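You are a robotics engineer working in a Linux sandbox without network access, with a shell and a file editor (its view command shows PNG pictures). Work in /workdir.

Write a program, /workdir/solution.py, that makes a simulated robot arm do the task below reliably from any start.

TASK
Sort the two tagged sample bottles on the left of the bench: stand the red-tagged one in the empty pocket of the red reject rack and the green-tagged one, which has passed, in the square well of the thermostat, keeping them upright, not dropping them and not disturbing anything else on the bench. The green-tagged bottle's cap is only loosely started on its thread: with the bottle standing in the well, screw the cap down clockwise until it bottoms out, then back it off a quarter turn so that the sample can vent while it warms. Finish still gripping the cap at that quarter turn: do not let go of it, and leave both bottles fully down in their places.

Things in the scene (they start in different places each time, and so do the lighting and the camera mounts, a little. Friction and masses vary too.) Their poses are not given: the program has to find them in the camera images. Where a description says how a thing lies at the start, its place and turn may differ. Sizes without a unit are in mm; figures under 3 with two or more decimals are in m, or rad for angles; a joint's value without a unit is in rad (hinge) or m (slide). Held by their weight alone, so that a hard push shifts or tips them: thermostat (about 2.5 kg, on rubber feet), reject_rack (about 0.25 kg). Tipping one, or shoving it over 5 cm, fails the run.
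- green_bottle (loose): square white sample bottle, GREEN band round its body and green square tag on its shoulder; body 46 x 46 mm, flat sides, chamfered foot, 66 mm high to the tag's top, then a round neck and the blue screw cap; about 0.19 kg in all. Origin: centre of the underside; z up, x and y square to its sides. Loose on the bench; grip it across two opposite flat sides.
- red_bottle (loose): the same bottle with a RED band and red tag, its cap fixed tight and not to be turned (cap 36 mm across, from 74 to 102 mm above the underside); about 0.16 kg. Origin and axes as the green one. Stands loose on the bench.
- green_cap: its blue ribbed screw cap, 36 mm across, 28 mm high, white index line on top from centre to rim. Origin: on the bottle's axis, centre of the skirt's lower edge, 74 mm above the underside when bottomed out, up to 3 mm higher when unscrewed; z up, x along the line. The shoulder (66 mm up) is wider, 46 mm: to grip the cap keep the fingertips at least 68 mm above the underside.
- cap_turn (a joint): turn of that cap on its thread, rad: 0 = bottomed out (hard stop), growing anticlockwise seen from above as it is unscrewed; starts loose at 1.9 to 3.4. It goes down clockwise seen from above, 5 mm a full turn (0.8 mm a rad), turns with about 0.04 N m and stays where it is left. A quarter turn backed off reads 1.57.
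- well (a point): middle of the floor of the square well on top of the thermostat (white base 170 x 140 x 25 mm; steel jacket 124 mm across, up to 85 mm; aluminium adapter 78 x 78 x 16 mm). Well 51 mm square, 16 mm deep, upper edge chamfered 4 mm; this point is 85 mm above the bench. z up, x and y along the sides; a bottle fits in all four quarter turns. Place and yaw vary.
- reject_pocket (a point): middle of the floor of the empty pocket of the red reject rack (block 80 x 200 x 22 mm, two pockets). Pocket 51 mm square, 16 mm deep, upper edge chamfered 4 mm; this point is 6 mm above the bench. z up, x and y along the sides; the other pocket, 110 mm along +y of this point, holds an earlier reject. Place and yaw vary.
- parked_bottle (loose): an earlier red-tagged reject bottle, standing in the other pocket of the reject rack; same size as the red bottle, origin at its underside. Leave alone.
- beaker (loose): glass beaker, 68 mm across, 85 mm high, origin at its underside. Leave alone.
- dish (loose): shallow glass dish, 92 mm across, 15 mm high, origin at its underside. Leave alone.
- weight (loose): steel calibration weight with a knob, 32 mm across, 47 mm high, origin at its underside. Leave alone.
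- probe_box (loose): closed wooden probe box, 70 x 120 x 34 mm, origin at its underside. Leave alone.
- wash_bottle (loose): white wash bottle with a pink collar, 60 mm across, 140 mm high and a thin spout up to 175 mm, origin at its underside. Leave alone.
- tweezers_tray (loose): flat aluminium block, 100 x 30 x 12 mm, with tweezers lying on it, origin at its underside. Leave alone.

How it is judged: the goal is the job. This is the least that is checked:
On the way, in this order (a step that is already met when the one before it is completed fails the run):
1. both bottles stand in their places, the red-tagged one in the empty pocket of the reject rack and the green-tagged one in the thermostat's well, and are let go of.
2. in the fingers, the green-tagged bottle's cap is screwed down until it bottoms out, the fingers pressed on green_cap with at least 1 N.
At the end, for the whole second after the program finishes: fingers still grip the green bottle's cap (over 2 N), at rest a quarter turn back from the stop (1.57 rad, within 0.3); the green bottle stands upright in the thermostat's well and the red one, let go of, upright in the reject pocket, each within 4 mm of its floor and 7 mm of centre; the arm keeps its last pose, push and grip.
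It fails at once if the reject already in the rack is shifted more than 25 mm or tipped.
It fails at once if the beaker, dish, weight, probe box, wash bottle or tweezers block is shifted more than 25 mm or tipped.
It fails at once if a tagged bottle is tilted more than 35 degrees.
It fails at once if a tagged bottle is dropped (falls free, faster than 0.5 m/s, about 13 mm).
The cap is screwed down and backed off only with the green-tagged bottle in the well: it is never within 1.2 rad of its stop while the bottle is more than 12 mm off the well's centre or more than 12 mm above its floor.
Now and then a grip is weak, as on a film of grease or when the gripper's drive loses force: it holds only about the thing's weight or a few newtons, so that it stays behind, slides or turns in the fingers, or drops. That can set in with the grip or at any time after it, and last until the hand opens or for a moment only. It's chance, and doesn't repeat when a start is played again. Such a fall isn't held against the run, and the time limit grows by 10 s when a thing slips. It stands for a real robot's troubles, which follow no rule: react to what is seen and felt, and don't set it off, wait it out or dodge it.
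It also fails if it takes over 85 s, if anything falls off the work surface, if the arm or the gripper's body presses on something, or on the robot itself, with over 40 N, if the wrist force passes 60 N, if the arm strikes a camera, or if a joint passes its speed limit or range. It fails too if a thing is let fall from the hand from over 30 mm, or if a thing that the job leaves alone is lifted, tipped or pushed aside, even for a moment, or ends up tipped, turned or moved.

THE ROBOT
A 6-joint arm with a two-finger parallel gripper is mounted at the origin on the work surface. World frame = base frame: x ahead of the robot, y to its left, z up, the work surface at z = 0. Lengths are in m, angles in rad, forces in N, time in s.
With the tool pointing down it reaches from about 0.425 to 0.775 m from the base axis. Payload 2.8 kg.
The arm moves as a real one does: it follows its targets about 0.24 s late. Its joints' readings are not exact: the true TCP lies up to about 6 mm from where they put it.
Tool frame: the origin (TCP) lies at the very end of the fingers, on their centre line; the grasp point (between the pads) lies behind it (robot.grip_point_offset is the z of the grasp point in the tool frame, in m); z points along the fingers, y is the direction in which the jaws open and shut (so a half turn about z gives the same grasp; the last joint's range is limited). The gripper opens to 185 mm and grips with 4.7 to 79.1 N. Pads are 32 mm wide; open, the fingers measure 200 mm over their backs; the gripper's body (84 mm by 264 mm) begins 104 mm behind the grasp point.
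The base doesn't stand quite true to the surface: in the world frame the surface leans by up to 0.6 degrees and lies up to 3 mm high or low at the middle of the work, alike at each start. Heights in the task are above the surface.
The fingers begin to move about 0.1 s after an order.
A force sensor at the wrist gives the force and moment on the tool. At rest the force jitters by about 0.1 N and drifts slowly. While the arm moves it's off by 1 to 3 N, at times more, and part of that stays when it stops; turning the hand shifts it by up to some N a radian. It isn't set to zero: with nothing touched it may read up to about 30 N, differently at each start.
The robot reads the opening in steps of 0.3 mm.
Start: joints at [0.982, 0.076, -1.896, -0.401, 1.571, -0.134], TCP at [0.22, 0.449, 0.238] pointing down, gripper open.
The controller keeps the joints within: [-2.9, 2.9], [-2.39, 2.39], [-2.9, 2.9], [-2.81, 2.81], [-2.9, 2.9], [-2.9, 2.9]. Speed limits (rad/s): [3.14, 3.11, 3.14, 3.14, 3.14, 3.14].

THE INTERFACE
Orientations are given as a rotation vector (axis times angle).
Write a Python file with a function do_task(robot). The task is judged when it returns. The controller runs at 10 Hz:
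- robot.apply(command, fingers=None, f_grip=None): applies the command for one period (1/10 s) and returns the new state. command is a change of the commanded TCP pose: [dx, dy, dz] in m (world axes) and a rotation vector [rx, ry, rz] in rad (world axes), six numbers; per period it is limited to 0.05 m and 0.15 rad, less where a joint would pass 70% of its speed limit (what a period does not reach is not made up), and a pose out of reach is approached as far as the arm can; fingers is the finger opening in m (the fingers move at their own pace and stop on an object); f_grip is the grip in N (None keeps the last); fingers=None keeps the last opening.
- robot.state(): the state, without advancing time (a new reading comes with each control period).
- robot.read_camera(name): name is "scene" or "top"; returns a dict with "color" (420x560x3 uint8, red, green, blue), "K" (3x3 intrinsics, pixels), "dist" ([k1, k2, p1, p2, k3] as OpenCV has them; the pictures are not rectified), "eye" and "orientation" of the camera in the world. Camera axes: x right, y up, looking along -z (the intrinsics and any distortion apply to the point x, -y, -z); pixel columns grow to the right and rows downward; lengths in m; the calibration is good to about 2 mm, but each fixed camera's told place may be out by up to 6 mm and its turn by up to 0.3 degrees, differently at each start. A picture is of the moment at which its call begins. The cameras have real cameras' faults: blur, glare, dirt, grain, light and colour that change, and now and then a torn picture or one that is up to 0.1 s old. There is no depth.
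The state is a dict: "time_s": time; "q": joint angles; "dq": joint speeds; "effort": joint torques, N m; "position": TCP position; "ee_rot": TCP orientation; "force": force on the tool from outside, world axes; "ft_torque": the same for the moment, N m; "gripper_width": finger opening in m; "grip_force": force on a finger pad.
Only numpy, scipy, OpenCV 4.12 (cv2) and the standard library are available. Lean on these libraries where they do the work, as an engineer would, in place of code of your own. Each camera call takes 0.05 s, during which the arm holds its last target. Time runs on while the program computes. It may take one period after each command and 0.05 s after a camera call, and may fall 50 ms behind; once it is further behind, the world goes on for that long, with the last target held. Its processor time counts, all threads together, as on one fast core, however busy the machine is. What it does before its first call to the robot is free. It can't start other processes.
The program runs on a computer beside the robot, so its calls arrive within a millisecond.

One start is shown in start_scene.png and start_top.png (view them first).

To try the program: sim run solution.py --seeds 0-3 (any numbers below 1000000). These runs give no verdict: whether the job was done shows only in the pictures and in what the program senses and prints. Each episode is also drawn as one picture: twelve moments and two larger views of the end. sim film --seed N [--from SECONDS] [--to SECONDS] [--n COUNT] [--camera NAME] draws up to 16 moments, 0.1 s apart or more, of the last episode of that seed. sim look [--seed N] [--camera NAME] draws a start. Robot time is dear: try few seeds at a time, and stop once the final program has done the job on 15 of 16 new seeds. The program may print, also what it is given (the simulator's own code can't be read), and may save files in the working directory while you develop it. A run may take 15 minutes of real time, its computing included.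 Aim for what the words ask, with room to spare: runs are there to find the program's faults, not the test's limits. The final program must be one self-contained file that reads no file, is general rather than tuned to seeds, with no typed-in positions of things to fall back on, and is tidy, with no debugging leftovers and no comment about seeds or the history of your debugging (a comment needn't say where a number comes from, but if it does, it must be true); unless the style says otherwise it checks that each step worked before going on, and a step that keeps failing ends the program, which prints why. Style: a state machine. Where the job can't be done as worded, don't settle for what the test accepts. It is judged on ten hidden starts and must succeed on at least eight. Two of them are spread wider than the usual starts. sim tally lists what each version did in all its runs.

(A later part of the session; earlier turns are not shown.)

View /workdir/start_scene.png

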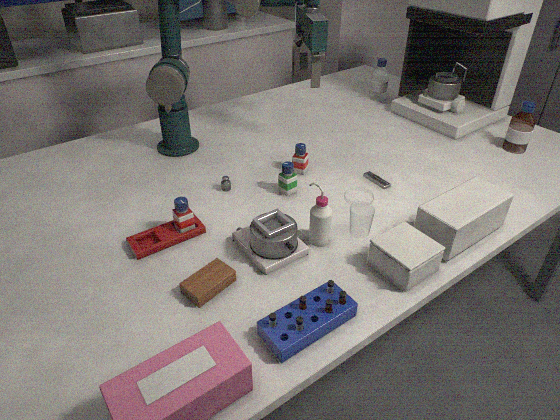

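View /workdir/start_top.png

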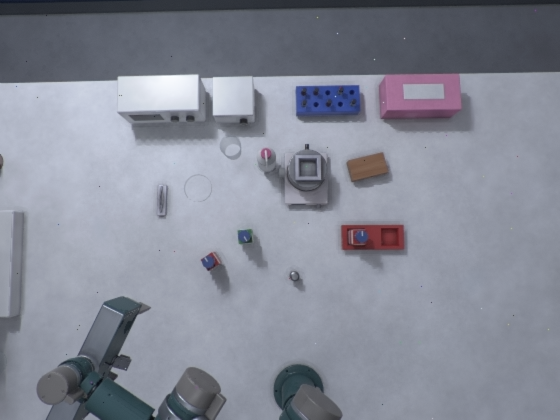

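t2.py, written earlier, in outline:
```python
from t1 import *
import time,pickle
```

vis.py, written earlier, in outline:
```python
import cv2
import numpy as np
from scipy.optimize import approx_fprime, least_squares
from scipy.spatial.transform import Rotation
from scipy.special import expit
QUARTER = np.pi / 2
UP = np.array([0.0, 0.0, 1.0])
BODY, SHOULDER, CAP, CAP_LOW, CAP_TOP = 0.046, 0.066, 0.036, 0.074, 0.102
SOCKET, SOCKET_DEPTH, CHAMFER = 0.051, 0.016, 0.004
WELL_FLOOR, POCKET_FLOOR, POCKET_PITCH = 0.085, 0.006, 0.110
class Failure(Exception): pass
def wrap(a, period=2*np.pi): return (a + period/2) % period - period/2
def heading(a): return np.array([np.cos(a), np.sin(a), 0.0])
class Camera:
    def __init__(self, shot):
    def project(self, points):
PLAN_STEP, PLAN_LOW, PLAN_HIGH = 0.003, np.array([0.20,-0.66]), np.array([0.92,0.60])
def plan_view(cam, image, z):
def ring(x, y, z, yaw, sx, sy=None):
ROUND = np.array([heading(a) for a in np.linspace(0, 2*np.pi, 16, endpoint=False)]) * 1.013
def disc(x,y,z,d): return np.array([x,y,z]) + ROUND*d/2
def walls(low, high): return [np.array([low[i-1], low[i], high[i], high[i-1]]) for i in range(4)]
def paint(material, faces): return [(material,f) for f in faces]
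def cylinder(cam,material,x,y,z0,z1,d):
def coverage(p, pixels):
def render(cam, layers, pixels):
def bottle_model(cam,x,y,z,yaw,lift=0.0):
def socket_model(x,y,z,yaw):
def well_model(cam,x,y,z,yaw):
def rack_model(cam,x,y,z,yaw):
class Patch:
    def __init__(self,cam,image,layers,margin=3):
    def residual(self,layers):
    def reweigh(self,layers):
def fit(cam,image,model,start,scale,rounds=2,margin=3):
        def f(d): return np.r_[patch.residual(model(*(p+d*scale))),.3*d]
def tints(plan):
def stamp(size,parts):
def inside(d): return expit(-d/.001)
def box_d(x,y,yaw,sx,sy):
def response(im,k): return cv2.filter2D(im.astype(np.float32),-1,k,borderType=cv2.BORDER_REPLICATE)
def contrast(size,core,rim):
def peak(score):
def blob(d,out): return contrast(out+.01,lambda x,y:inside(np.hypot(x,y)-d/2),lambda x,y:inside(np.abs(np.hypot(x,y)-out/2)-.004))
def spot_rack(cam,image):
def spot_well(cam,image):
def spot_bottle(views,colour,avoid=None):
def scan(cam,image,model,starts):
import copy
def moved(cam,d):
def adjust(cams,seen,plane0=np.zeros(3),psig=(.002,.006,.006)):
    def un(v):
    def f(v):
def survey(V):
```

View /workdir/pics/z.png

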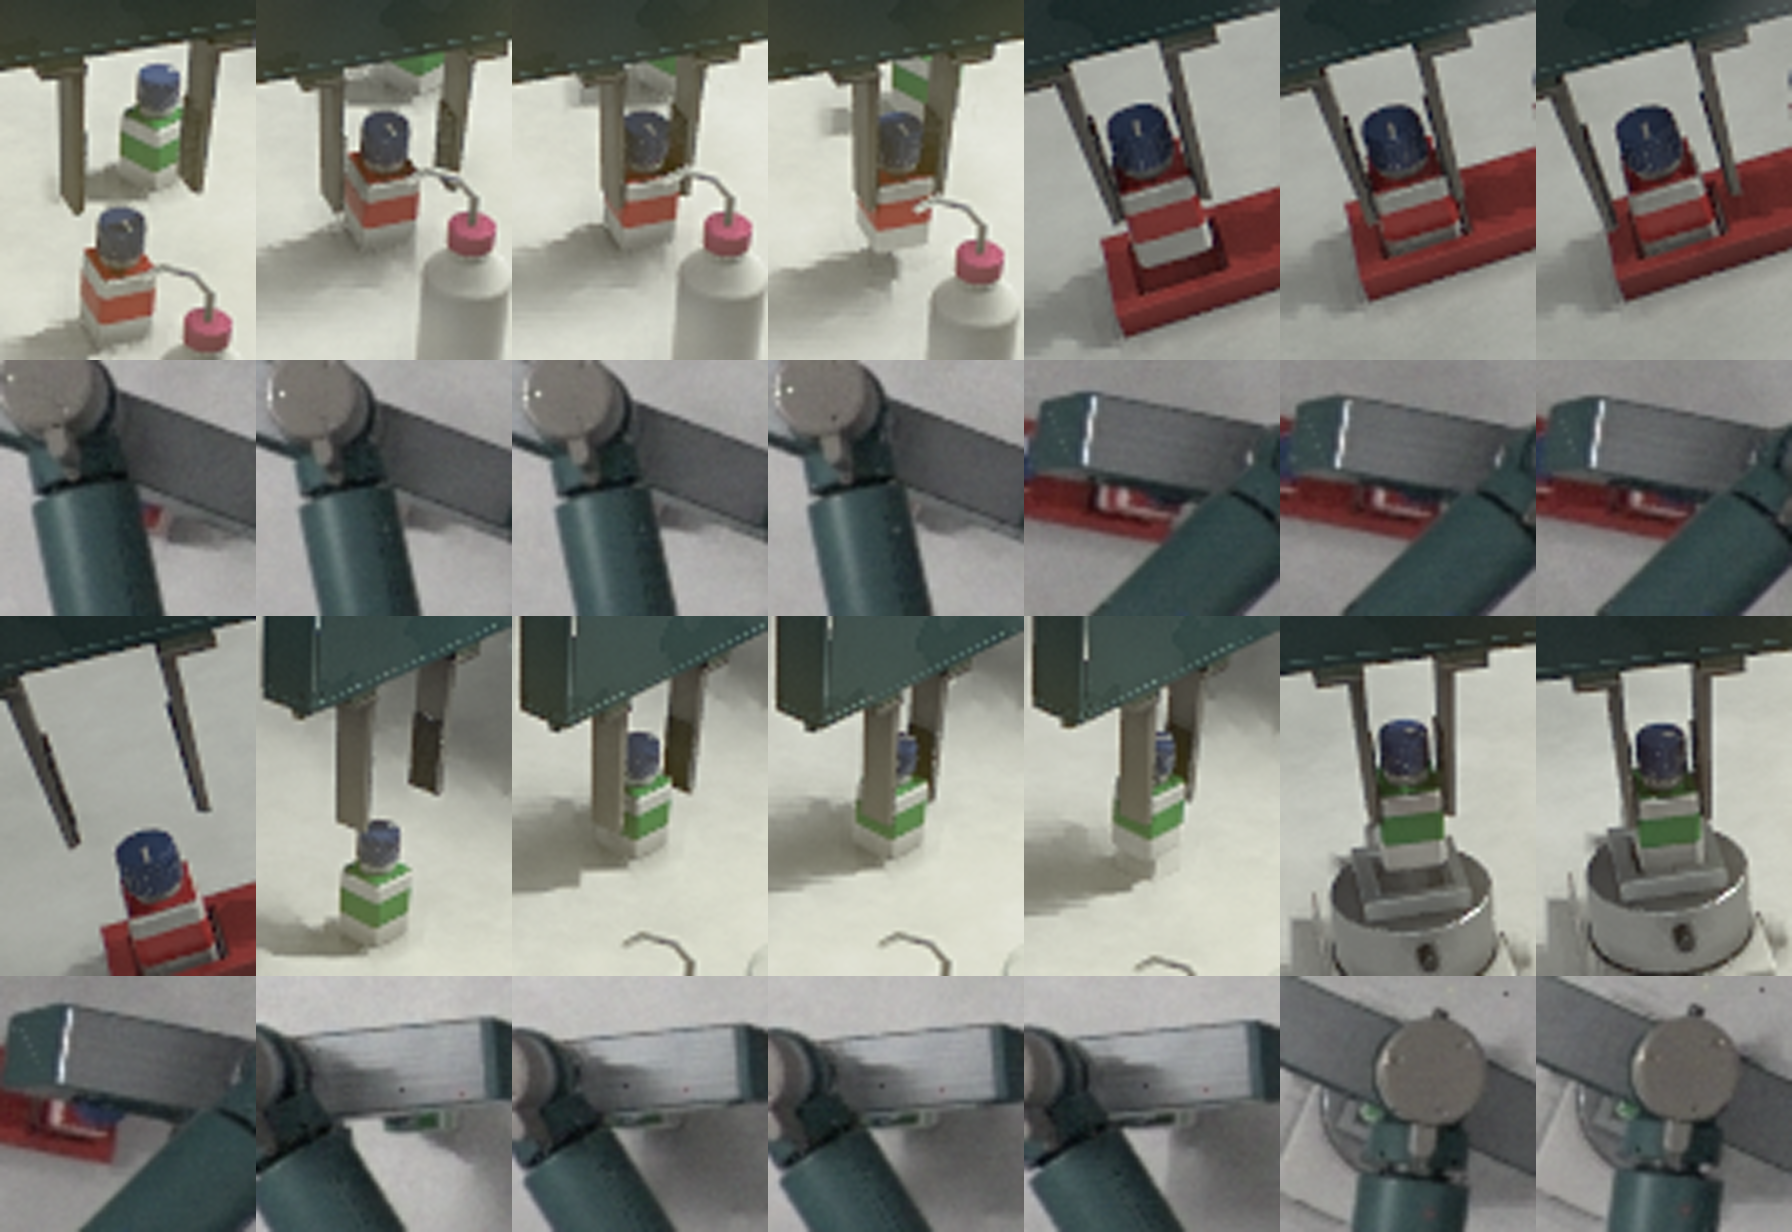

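```bash
cd /workdir; export OMP_NUM_THREADS=1 OPENBLAS_NUM_THREADS=1; cat > t5.py <<'E'
from t2 import *
np.set_printoptions(suppress=True,linewidth=170,precision=2)
L,S=pickle.load(open('data/exp2.pkl','rb'))
def box(m,c,yaw,sx,sy,h):
    lo,hi=ring(*c,yaw,sx,sy),ring(*(c+h*UP),yaw,sx,sy); return paint(m,walls(lo,hi)+[hi])
def hand(cam,t,yaw,w,held,wd,pad,out,pl):
    layers=held
    for s in(1,-1):
        y=s*heading(yaw+QUARTER)
        P=box('pad',t+y*(w/2+pad/2),yaw,wd,pad,pl); F=box('finger',t+y*(w/2+(pad+out)/2),yaw,wd,out-pad,.1)
        layers=layers+[P,F] if (cam.eye-t)@y>w/2 else [F,P]+layers
    return layers
row=[]
for tag,s,fr in S[1:]:
    c=Camera(fr['scene'][0]);im=np.median([f['color'] for f in fr['scene']],0).astype(np.float32)
    M=Rotation.from_rotvec(s['ee_rot']).as_matrix();yaw=np.arctan2(M[1,0],M[0,0]);t=s['position'];w=s['gripper_width']
    def m(x,y,dx,dz,*d):
        T=np.array([x,y,t[2]])
        return hand(c,T,yaw,w,bottle_model(c,*(T+heading(yaw)*dx-UP*dz),yaw) if w<.05 else [],*d)
    if w>.05 and tag not in('hover','above'): continue
    p,pa=fit(c,im,m,[t[0],t[1],0,.036,.032,.002,.0075,.055],[.001]*8,rounds=3)
    print(tag,(p-np.r_[t[:2],[0]*6])*1e3); row.append(draw(c,im,m(*p),t+.02*UP,half=36,k=4))
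cv2.imwrite('pics/z.png',np.vstack([np.hstack(row[:6]),np.hstack(row[-6:])]))
R=pickle.load(open('data/R.pkl','rb'))
def line(c,im,x,y,z,yaw,lift):
    base=bottle_model(c,x,y,z,yaw,lift)
    def m(x,y,a): return bottle_model(c,x,y,z,yaw,lift)+[[('line',ring(*(np.array([x,y,z+.102+lift])+heading(a)*.0095),a,.016,.003))]]
    pa=Patch(c,im,base[-1:],1); pa.names=None
    P=Patch(c,im,m(x,y,0)); keep=np.isin(P.pixels[0]+1000*P.pixels[1],pa.pixels[0]+1000*pa.pixels[1]); P.weight=keep*1.+.2*~keep
    A=np.arange(36)*np.pi/18;cs=[]
    for a in A:
        r=np.sum(P.residual(m(x,y,a))**2); cs.append(r if P.colours[-4,0]>P.colours[-5,0] else np.inf)
    cs=np.array(cs);i=np.argmin(cs)
    from scipy.optimize import minimize_scalar
    a=minimize_scalar(lambda a:np.sum(P.residual(m(x,y,a))**2),bounds=(A[i]-.2,A[i]+.2),method='bounded',options=dict(xatol=.01)).x
    con=(P.colours[-4,0]-P.colours[-5,0])/P.colours[-5,0]
    base_c=np.max(cs[np.isfinite(cs)]); riv=cs[np.abs(wrap(A-a))>.9].min()
    return a,con,(base_c-min(riv,base_c))/(base_c-cs[i]+1e-9)
for s in range(14):
    V=load(s);o=[]
    for col,l in(('red',0),('green',.002)):
        for n in('top','scene'):
            p=R[s][n][col]; a,con,q=line(*V[n],p[0],p[1],0,p[2],l)
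            o.append(np.array([wrap(a-R[s]['scene'][col][2],QUARTER) if col=='red' else a,con,q]))
    print(s,*o,'turn',round((o[2][0]-R[s]['scene']['green'][2]-1.87)%QUARTER+1.87,2))
E
python3 t5.py
```

View /workdir/pics/z.png

```text
hover [-12.54  16.8    0.    36.    30.57   4.32   9.72  49.68]
gripped [-7.38 13.01 -6.23 47.98 32.12  2.31  8.66 48.06]
lifted [-9.2  14.19 -5.8  49.11 30.7   1.49  8.98 49.82]
over [-31.99   6.27  15.18  50.37  80.74   4.66  11.64  28.7 ]
in [-31.6    6.47   5.08  58.3   76.9    4.19  11.28  27.86]
above [-20.52   4.56   0.    36.    60.55   4.38  10.51  45.31]
hover [-11.36  18.38   0.    36.    28.43   1.45  12.53  38.72]
gripped [-14.03  21.46  -7.65  50.21  27.8    1.83  11.74  62.29]
lifted [-14.07  20.26  -6.86  49.54  29.53   2.16  11.54  51.8 ]
over [-36.21  22.7    9.95  53.19  43.68   4.58  12.88  44.25]
in [-32.89  20.35  13.48  49.84  42.09   4.39  12.93  45.57]
0 [-0.02  1.47  0.  ] [0.27 0.89 0.08] [5.74 0.47 0.06] [5.63 0.58 0.08] turn 2.18
1 [-0.09  1.1   0.  ] [-0.28  0.6   0.  ] [3.4  0.92 0.01] [3.13 0.32 0.4 ] turn 2.33
2 [0.16 1.36 0.02] [0.1  1.42 0.05] [1.2  1.27 0.  ] [1.52 0.98 0.  ] turn 2.65
3 [-0.1   1.01  0.02] [-0.07  1.62  0.  ] [0.16 1.05 0.02] [0.19 1.85 0.01] turn 3.42
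4 [0.02 1.56 0.  ] [-0.01  2.38  0.02] [5.35 1.36 0.  ] [5.29 1.7  0.02] turn 3.22
5 [-0.02  1.06  0.  ] [-0.14  1.57  0.09] [4.16 0.66 0.02] [4.17 0.85 0.12] turn 2.19
6 [-0.12  1.31  0.  ] [-0.21  1.33  0.04] [2.08 1.6  0.  ] [2.2 1.1 0.1] turn 2.12
7 [0.12 1.37 0.  ] [-0.03  1.56  0.  ] [0.85 1.3  0.  ] [1.04 2.92 0.  ] turn 2.12
8 [-0.07  1.26  0.  ] [-0.    1.22  0.  ] [5.11 1.19 0.01] [5.23 1.42 0.  ] turn 2.02
9 [0.19 0.91 0.04] [0.1  1.11 0.15] [5.45 0.34 0.11] [5.22 0.79 0.11] turn 3.23
10 [-0.04  1.27  0.  ] [0.01 0.81 0.06] [5.61 1.23 0.01] [5.53 0.62 0.13] turn 3.17
11 [-0.06  1.09  0.  ] [-0.06  2.06  0.  ] [1.71 0.77 0.  ] [1.78 1.74 0.  ] turn 2.28
12 [-0.07  1.33  0.  ] [0.09 2.19 0.  ] [0.04 1.44 0.  ] [0.07 1.57 0.  ] turn 3.31
13 [-0.06  1.2   0.  ] [0.03 1.74 0.  ] [5.32 0.43 0.13] [5.2  1.19 0.04] turn 3.14
```

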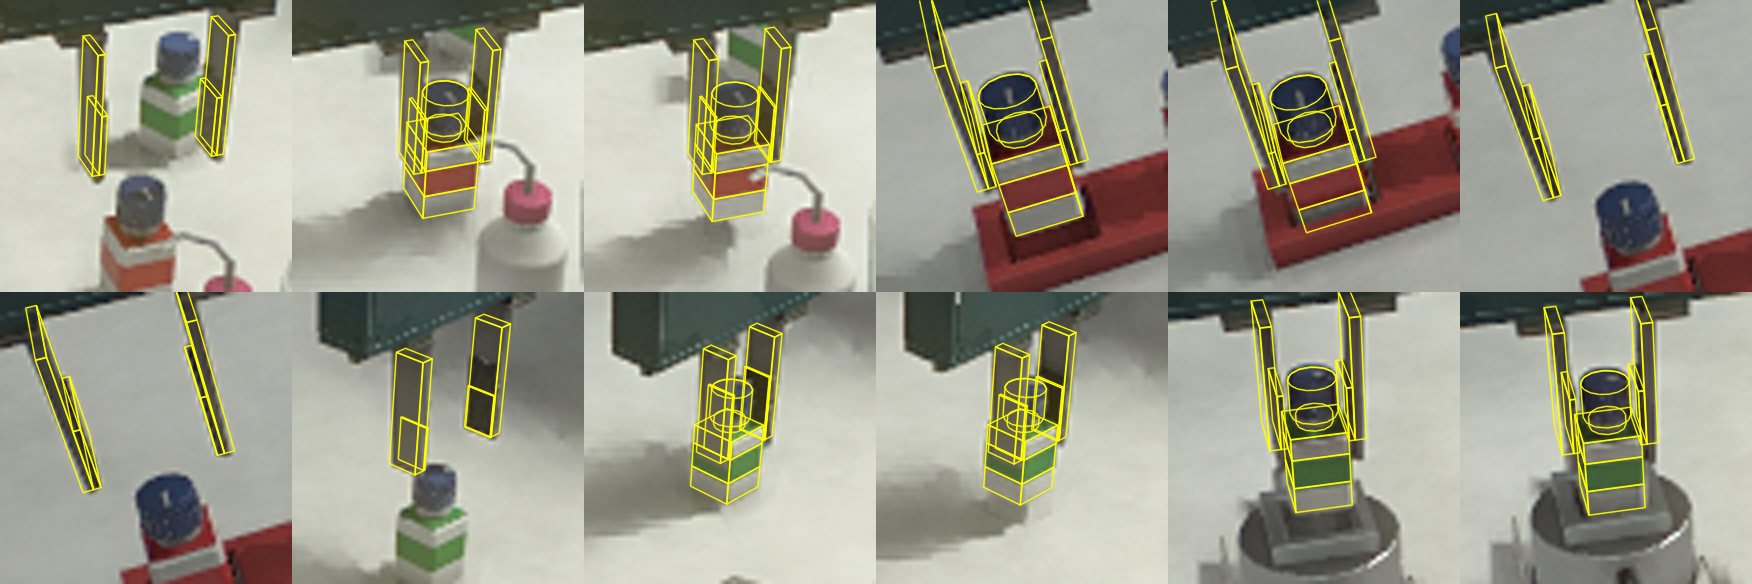

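```bash
cd /workdir; cat > t6.py <<'E'
from t2 import *
L,S=pickle.load(open('data/exp2.pkl','rb'))
row=[]
for i in (1,5,8,9,11,13):
    tag,s,fr=S[i]
    c=Camera(fr['scene'][0]);im=np.median([f['color'] for f in fr['scene']],0).astype(np.float32)
    M=Rotation.from_rotvec(s['ee_rot']).as_matrix();yaw=np.arctan2(M[1,0],M[0,0]);t=s['position'];w=s['gripper_width']
    l=[[('a',f) for sg in(1,-1) for r in [ring(*(t+sg*heading(yaw+QUARTER)*(w/2+.00375)),yaw,.032,.0075)] for f in [r]]]
    row.append(draw(c,255*(im/255)**.6,l,t+.045*UP,half=32,k=9))
cv2.imwrite('pics/z.png',np.vstack([np.hstack(row[:3]),np.hstack(row[3:])]))
E
python3 t6.py
```

View /workdir/pics/z.png

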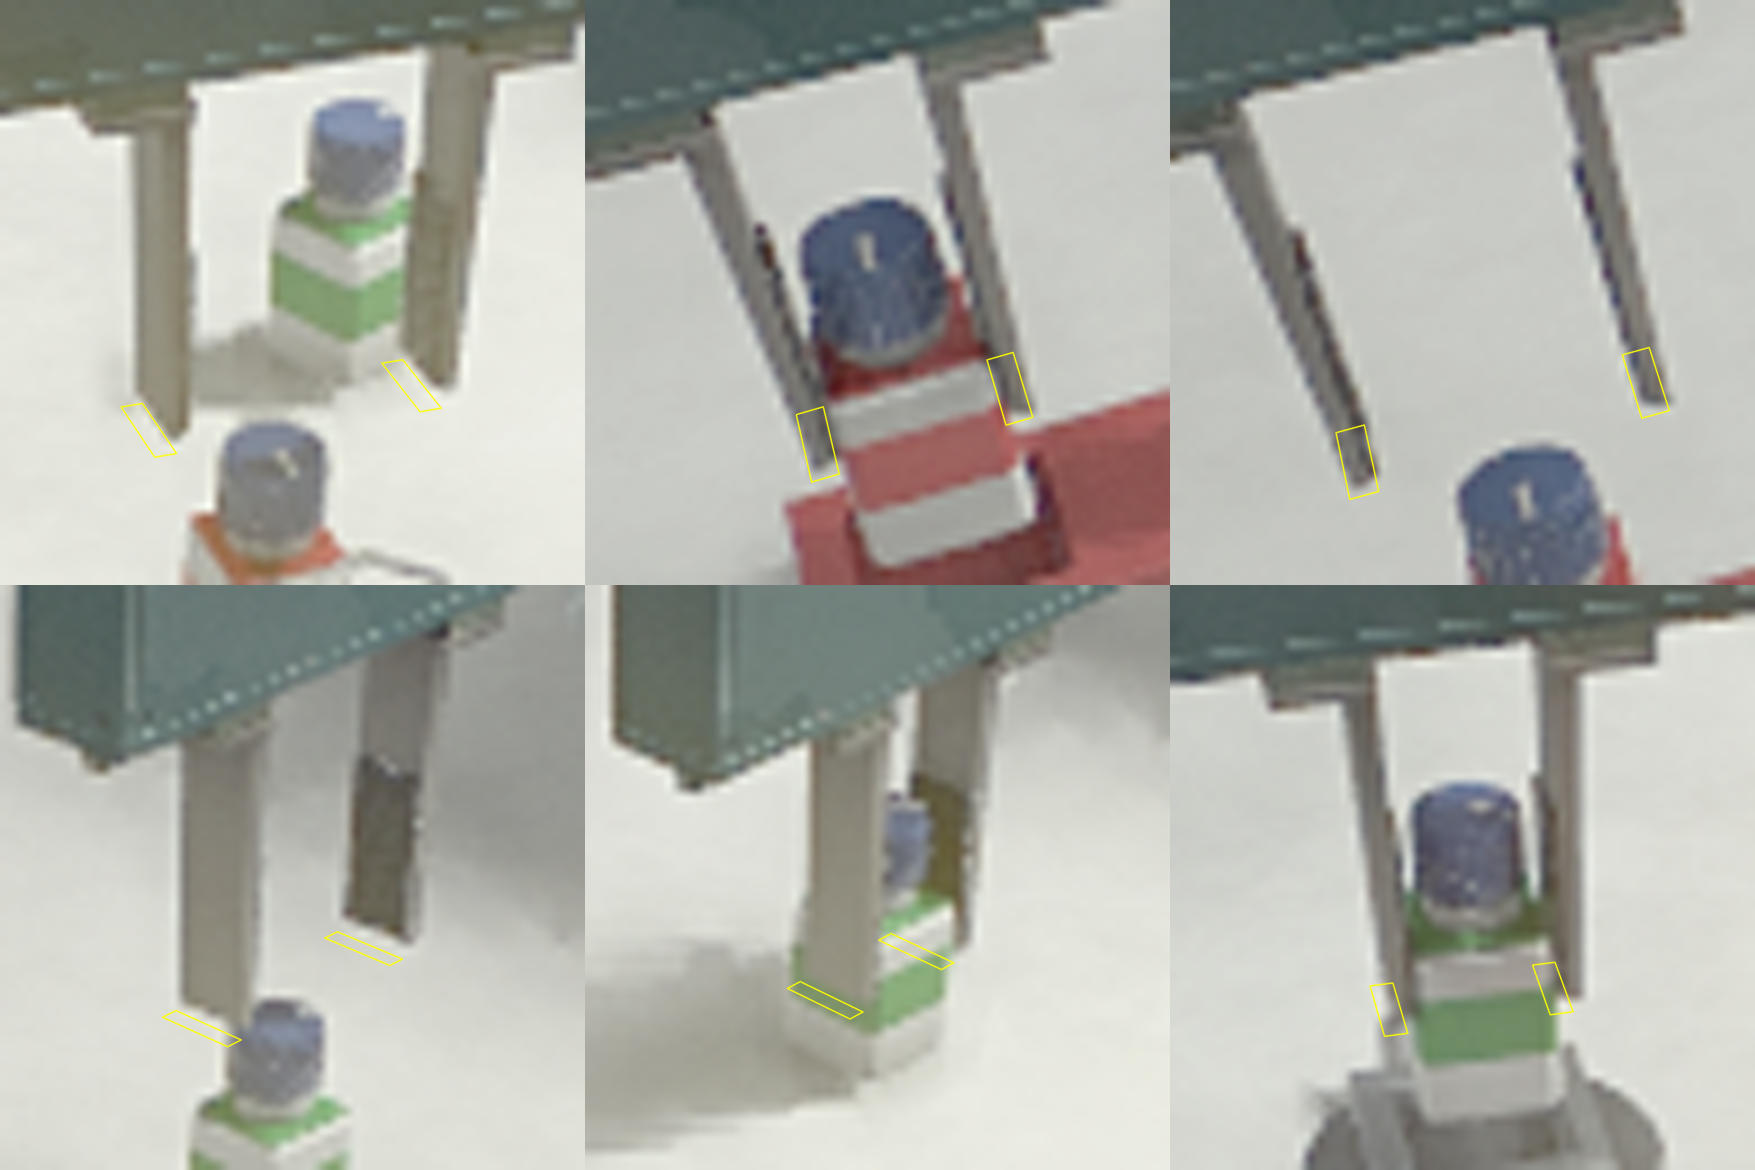

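```bash
cd /workdir; export OMP_NUM_THREADS=1 OPENBLAS_NUM_THREADS=1; cat > t7.py <<'E'
from t2 import *
import vis
np.set_printoptions(suppress=True,linewidth=170,precision=2)
L,S=pickle.load(open('data/exp2.pkl','rb'))
def hand(cam,t,yaw,w,held,wd=.031,tip=.0075,taper=.05,pl=.056,H=.12):
    layers=held
    for s in(1,-1):
        y=s*heading(yaw+QUARTER)
        def sec(a,b,h): return ring(*(t+y*(w+a+b)/2+h*UP),yaw,wd,b-a)
        P=paint('pad',walls(sec(0,.002,0),sec(0,.002,pl))); F=paint('finger',walls(sec(.002,tip,0),sec(.002,tip+taper*H,H)))
        layers=layers+[P,F] if (cam.eye-t)@y>w/2 else [F,P]+layers
    return layers
def fit2(cam,image,model,region,start,scale,rounds=3,margin=3):
    p,scale=np.array(start,float),np.array(scale,float)
    for i in range(rounds):
        patch=Patch(cam,image,model(*p),margin); q=Patch(cam,image,region(*p),margin)
        patch.pixels,patch.values,patch.ramp,patch.weight=q.pixels,q.values,q.ramp,q.weight
        if i: patch.reweigh(model(*p))
        def f(d): return np.r_[patch.residual(model(*(p+d*scale))),.3*d]
        p=p+scale*least_squares(f,0*p,lambda d:approx_fprime(d,f,.1),method='lm',ftol=1e-3,xtol=1e-2,max_nfev=10,x_scale=1.).x
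    return p,patch
row=[]
for free in(1,0):
 for tag,s,fr in S[1:]:
    c=Camera(fr['scene'][0]);im=np.median([f['color'] for f in fr['scene']],0).astype(np.float32)
    M=Rotation.from_rotvec(s['ee_rot']).as_matrix();yaw=np.arctan2(M[1,0],M[0,0]);t=s['position'];w=s['gripper_width']
    def m(x,y,dx,dz,*d,**k):
        T=np.array([x,y,t[2]])
        return hand(c,T,yaw,w,bottle_model(c,*(T+heading(yaw)*dx-UP*dz),yaw) if w<.05 else [],*d,**k)
    if w>.05 and tag not in('hover','above'): continue
    p,pa=fit2(c,im,m,lambda *p:m(*p,H=.06),[t[0]-.005,t[1]+.005,0,.04]+[.031,.0075,.05]*free,[.001]*4+[.001,.001,.01]*free)
    print(tag,(p-np.r_[t[:2],[0]*(len(p)-2)])*1e3)
R=pickle.load(open('data/R.pkl','rb'))
def line(c,im,x,y,z,yaw,lift):
    def m(x,y,a): return bottle_model(c,x,y,z,yaw,lift)+[[('line',ring(*(np.array([x,y,z+.102+lift])+heading(a)*RC),a,LL,.003))]]
    reg=lambda x,y,a: m(x,y,a)[-2:-1]
    P=Patch(c,im,m(x,y,0));q=Patch(c,im,reg(x,y,0),2);P.pixels,P.values,P.ramp,P.weight=q.pixels,q.values,q.ramp,q.weight
    A=np.arange(24)*np.pi/12;cs=[]
    for a in A:
        r=np.sum(P.residual(m(x,y,a))**2); cs.append(r if P.colours[-4,0]>P.colours[-5,0] else np.inf)
    p,_=fit2(c,im,m,reg,[x,y,A[np.argmin(cs)]],[.001,.001,.1],1,2)
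    return p[2]
for RC,LL,bl in((.0095,.016,.3),(.0095,.016,.23),(.009,.018,.25),(.0105,.014,.25)):
  O=[];D['blur']=bl
  for s in range(14):
    V=load(s);o=[]
    for col,l in(('red',0),('green',.002)):
        for n in('top','scene'):
            p=R[s][n][col]; a=line(*V[n],p[0],p[1],0,p[2],l)
            o.append(wrap(a-R[s]['scene'][col][2],QUARTER) if col=='red' else a)
    O.append([o[0],o[1],wrap(o[2]-o[3])])
  print(np.array(O).T,np.std(O,0))
E
python3 t7.py
```

```text
hover [-8.33 13.11  0.   40.   25.71  8.35 34.98]
gripped [-4.04  9.34 -5.26 43.27 34.16  6.29 52.62]
lifted [-5.45  9.62 -3.9  43.69 37.62  5.65 55.41]
over [-10.33   2.81  -0.49  45.4   40.94   6.45  59.88]
in [ -7.34   2.56 -12.36  52.44  37.6    6.7   53.07]
above [-48.04   9.63   0.    40.   113.58   7.68  45.52]
hover [-10.06  16.93   0.    40.    27.42  10.85  45.14]
gripped [-6.16 13.08 -6.86 43.01 31.36  8.89 29.59]
lifted [-7.17 13.65 -6.86 43.79 31.03  9.12 41.31]
over [-6.59  7.59 -6.38 42.99 31.63  6.84 58.81]
in [-3.44  5.71 -4.69 40.38 32.65  6.58 56.44]
hover [-8.69 13.11  0.   40.  ]
gripped [-4.62  9.95 -5.29 43.85]
lifted [-6.75 11.54 -5.18 45.98]
over [-8.64  2.55 -1.84 45.1 ]
in [ -8.57   2.74 -11.06  52.39]
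above [-5.99  2.04  0.   40.  ]
hover [-7.97 14.88  0.   40.  ]
gripped [-5.42 12.49 -7.01 42.52]
lifted [-5.42 11.91 -6.79 42.35]
over [-6.88  7.7  -6.   42.94]
in [-4.5   6.1  -3.17 40.15]
[[-0.03 -0.1   0.16 -0.11  0.1  -0.03 -0.15  0.13 -0.06  0.21 -0.07 -0.01 -0.08 -0.08]
 [ 0.26 -0.3   0.11 -0.12 -0.04 -0.21 -0.35 -0.09 -0.25  0.17  0.   -0.08  0.29  0.07]
 [ 0.09  0.32 -0.3  -0.15  0.13  0.13 -0.13 -0.35  0.06  0.21  0.15 -0.22 -0.16  0.15]] [0.11 0.19 0.2 ]
[[-0.04 -0.07  0.12 -0.09  0.09 -0.03 -0.13  0.11 -0.1   0.13 -0.03 -0.03 -0.1  -0.07]
 [ 0.22 -0.27  0.1  -0.14 -0.01 -0.23 -0.28 -0.08 -0.37  0.22 -0.02 -0.08  0.26  0.07]
 [ 0.04  0.29 -0.28 -0.13  0.08  0.15 -0.1  -0.38  0.07  0.19  0.08 -0.17 -0.21  0.19]] [0.09 0.19 0.19]
[[-0.04 -0.08  0.13 -0.08  0.11 -0.03 -0.13  0.11 -0.09  0.2  -0.04 -0.02 -0.1  -0.07]
 [ 0.2  -0.24  0.1  -0.14 -0.02 -0.24 -0.3  -0.08 -0.19  0.19 -0.02 -0.08  0.28  0.07]
 [ 0.08  0.31 -0.24 -0.13  0.08  0.15 -0.1  -0.38  0.08  0.24  0.08 -0.23 -0.17  0.16]] [0.1  0.17 0.2 ]
[[-0.04 -0.06  0.13 -0.09  0.1  -0.03 -0.14  0.11 -0.1   0.2  -0.04 -0.02 -0.1  -0.08]
 [ 0.21 -0.27  0.1  -0.14 -0.03 -0.19 -0.29 -0.09 -0.34  0.17 -0.01 -0.09  0.28  0.08]
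 [ 0.08  0.32 -0.27 -0.13  0.08  0.1  -0.12 -0.37  0.08  0.18  0.08 -0.17 -0.18  0.19]] [0.1  0.19 0.19]
```

```bash
cd /workdir; export OMP_NUM_THREADS=1 OPENBLAS_NUM_THREADS=1; cat > t8.py <<'E'
from t2 import *
R=pickle.load(open('data/R.pkl','rb'))
rows=[]
for half in (range(7),range(7,14)):
 for n in('top','scene'):
  for col,l in(('red',0),):
    row=[]
    for s in half:
        c,im=load(s)[n];p=R[s][n][col];yaw=R[s]['scene'][col][2]
        g=(np.arange(250)-124.5)*.00022
        G=np.stack(np.broadcast_arrays(p[0]+g[None,:],p[1]-g[:,None],.102+l),-1)
        o=np.clip(cv2.remap(im,c.project(G).astype(np.float32),None,cv2.INTER_CUBIC)*1.3,0,255).astype(np.uint8)[...,::-1].copy()
        cv2.circle(o,(125,125),82,(0,255,255),1)
        for k in range(4):
            a=yaw+k*QUARTER;cv2.line(o,(125,125),(int(125+120*np.cos(a)),int(125-120*np.sin(a))),(0,255,0),1)
        row.append(o)
    rows.append(np.hstack(row))
cv2.imwrite('pics/z.png',np.vstack(rows))
E
python3 t8.py
```

View /workdir/pics/z.png

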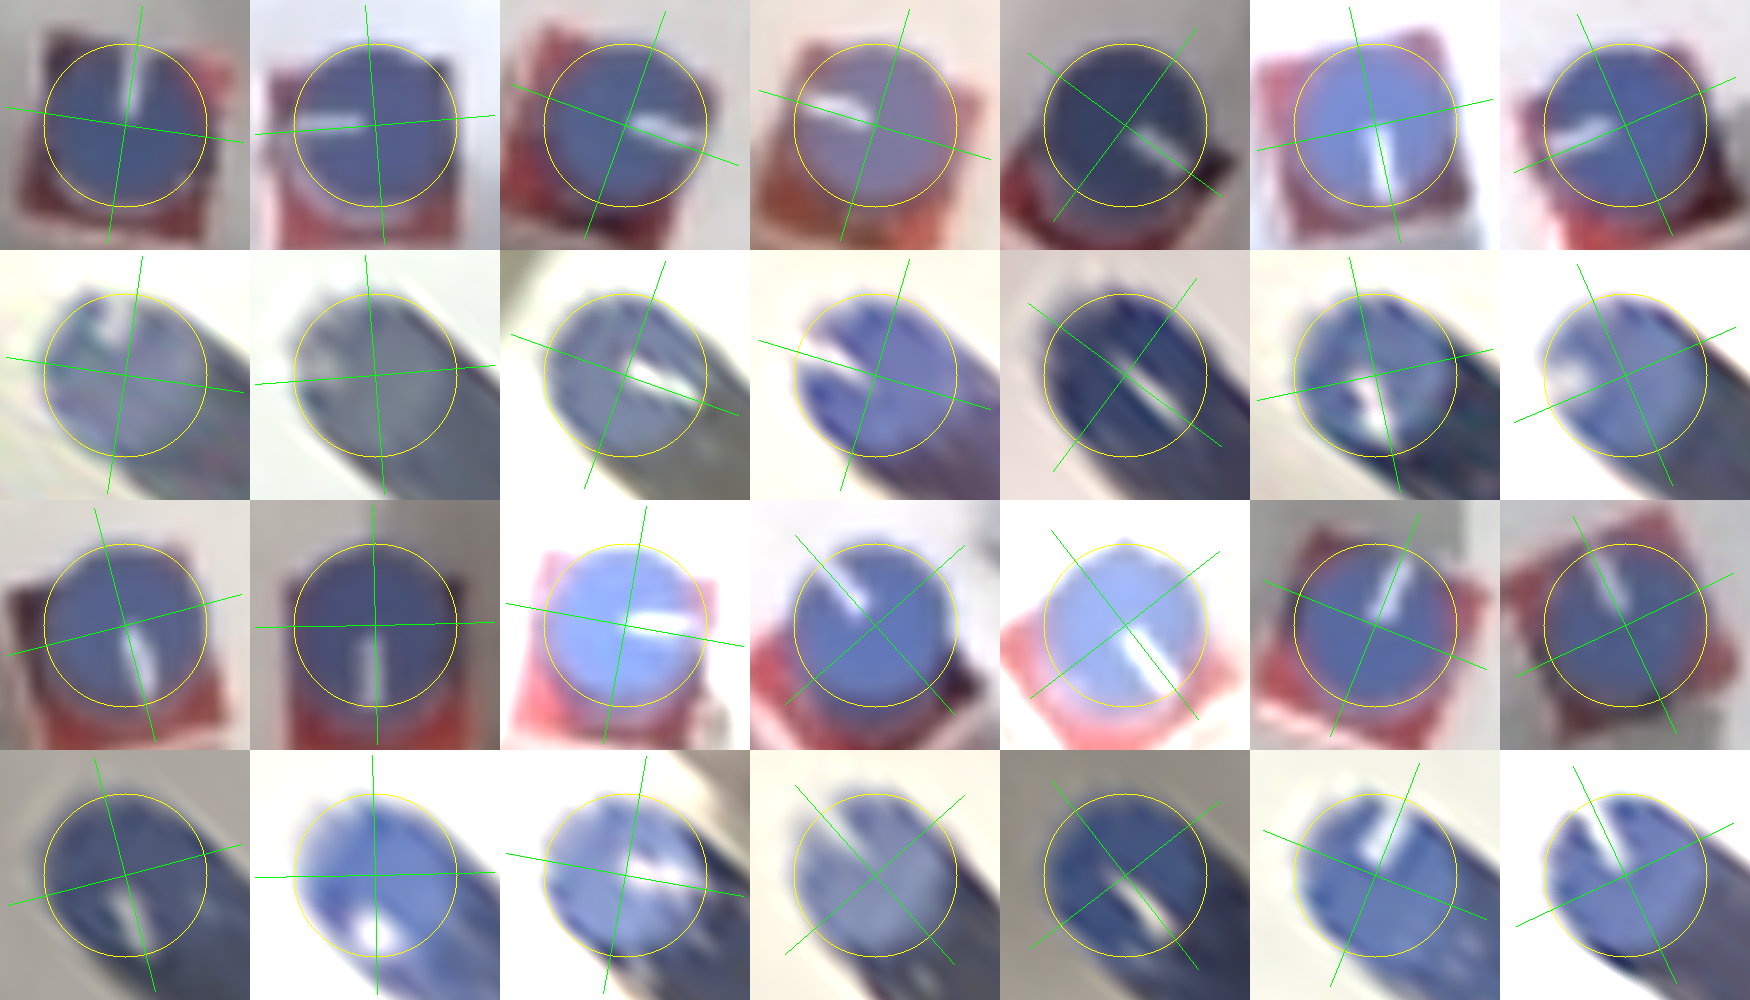

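```bash
cd /workdir; export OMP_NUM_THREADS=1 OPENBLAS_NUM_THREADS=1; python3 - <<'E'
s=open('t7.py').read()
s=s.replace("for free in(1,0):","for free in():").replace("z+.102+lift])+heading(a)*RC","z+.102+lift+HH])+heading(a)*RC").replace("for RC,LL,bl in((.0095,.016,.3),(.0095,.016,.23),(.009,.018,.25),(.0105,.014,.25)):","for RC,LL,bl,HH in((.0095,.016,.27,.001),(.0095,.016,.27,.0018),(.0095,.016,.27,.0026)):")
exec(s)
E
time sim look --seed 100 --camera top
```

```text
[[-0.05 -0.08  0.14 -0.08  0.04 -0.04 -0.12  0.1  -0.08  0.19 -0.04 -0.03 -0.1  -0.07]
 [ 0.15 -0.21  0.07 -0.09 -0.05 -0.09 -0.24 -0.03 -0.16  0.05  0.   -0.06  0.17  0.01]
 [ 0.07  0.24 -0.23 -0.05  0.05  0.01 -0.09 -0.23  0.02  0.14  0.08 -0.14 -0.07  0.12]] [0.09 0.12 0.13]
[[-0.05 -0.07  0.11 -0.06  0.02 -0.04 -0.11  0.09 -0.07  0.18 -0.   -0.04 -0.1  -0.07]
 [ 0.04 -0.12  0.03 -0.03 -0.05 -0.02 -0.12  0.02 -0.02 -0.01  0.01 -0.04  0.04 -0.04]
 [ 0.06  0.18 -0.16  0.02  0.01 -0.16 -0.05 -0.13 -0.04  0.1   0.06 -0.06  0.    0.08]] [0.08 0.05 0.1 ]
[[-0.05 -0.05  0.1  -0.05 -0.01 -0.05 -0.09  0.08 -0.07  0.17  0.01 -0.06 -0.1  -0.06]
 [-0.05 -0.01 -0.    0.02 -0.06  0.05 -0.01  0.08  0.03 -0.06  0.01 -0.02 -0.07 -0.1 ]
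 [ 0.06  0.11 -0.05  0.09 -0.02 -0.21 -0.01  0.09 -0.09  0.06  0.06  0.02  0.06  0.04]] [0.08 0.05 0.08]
picture: /workdir/pics/look_1.png

real	0m16.024s
user	0m0.051s
sys	0m0.000s
```

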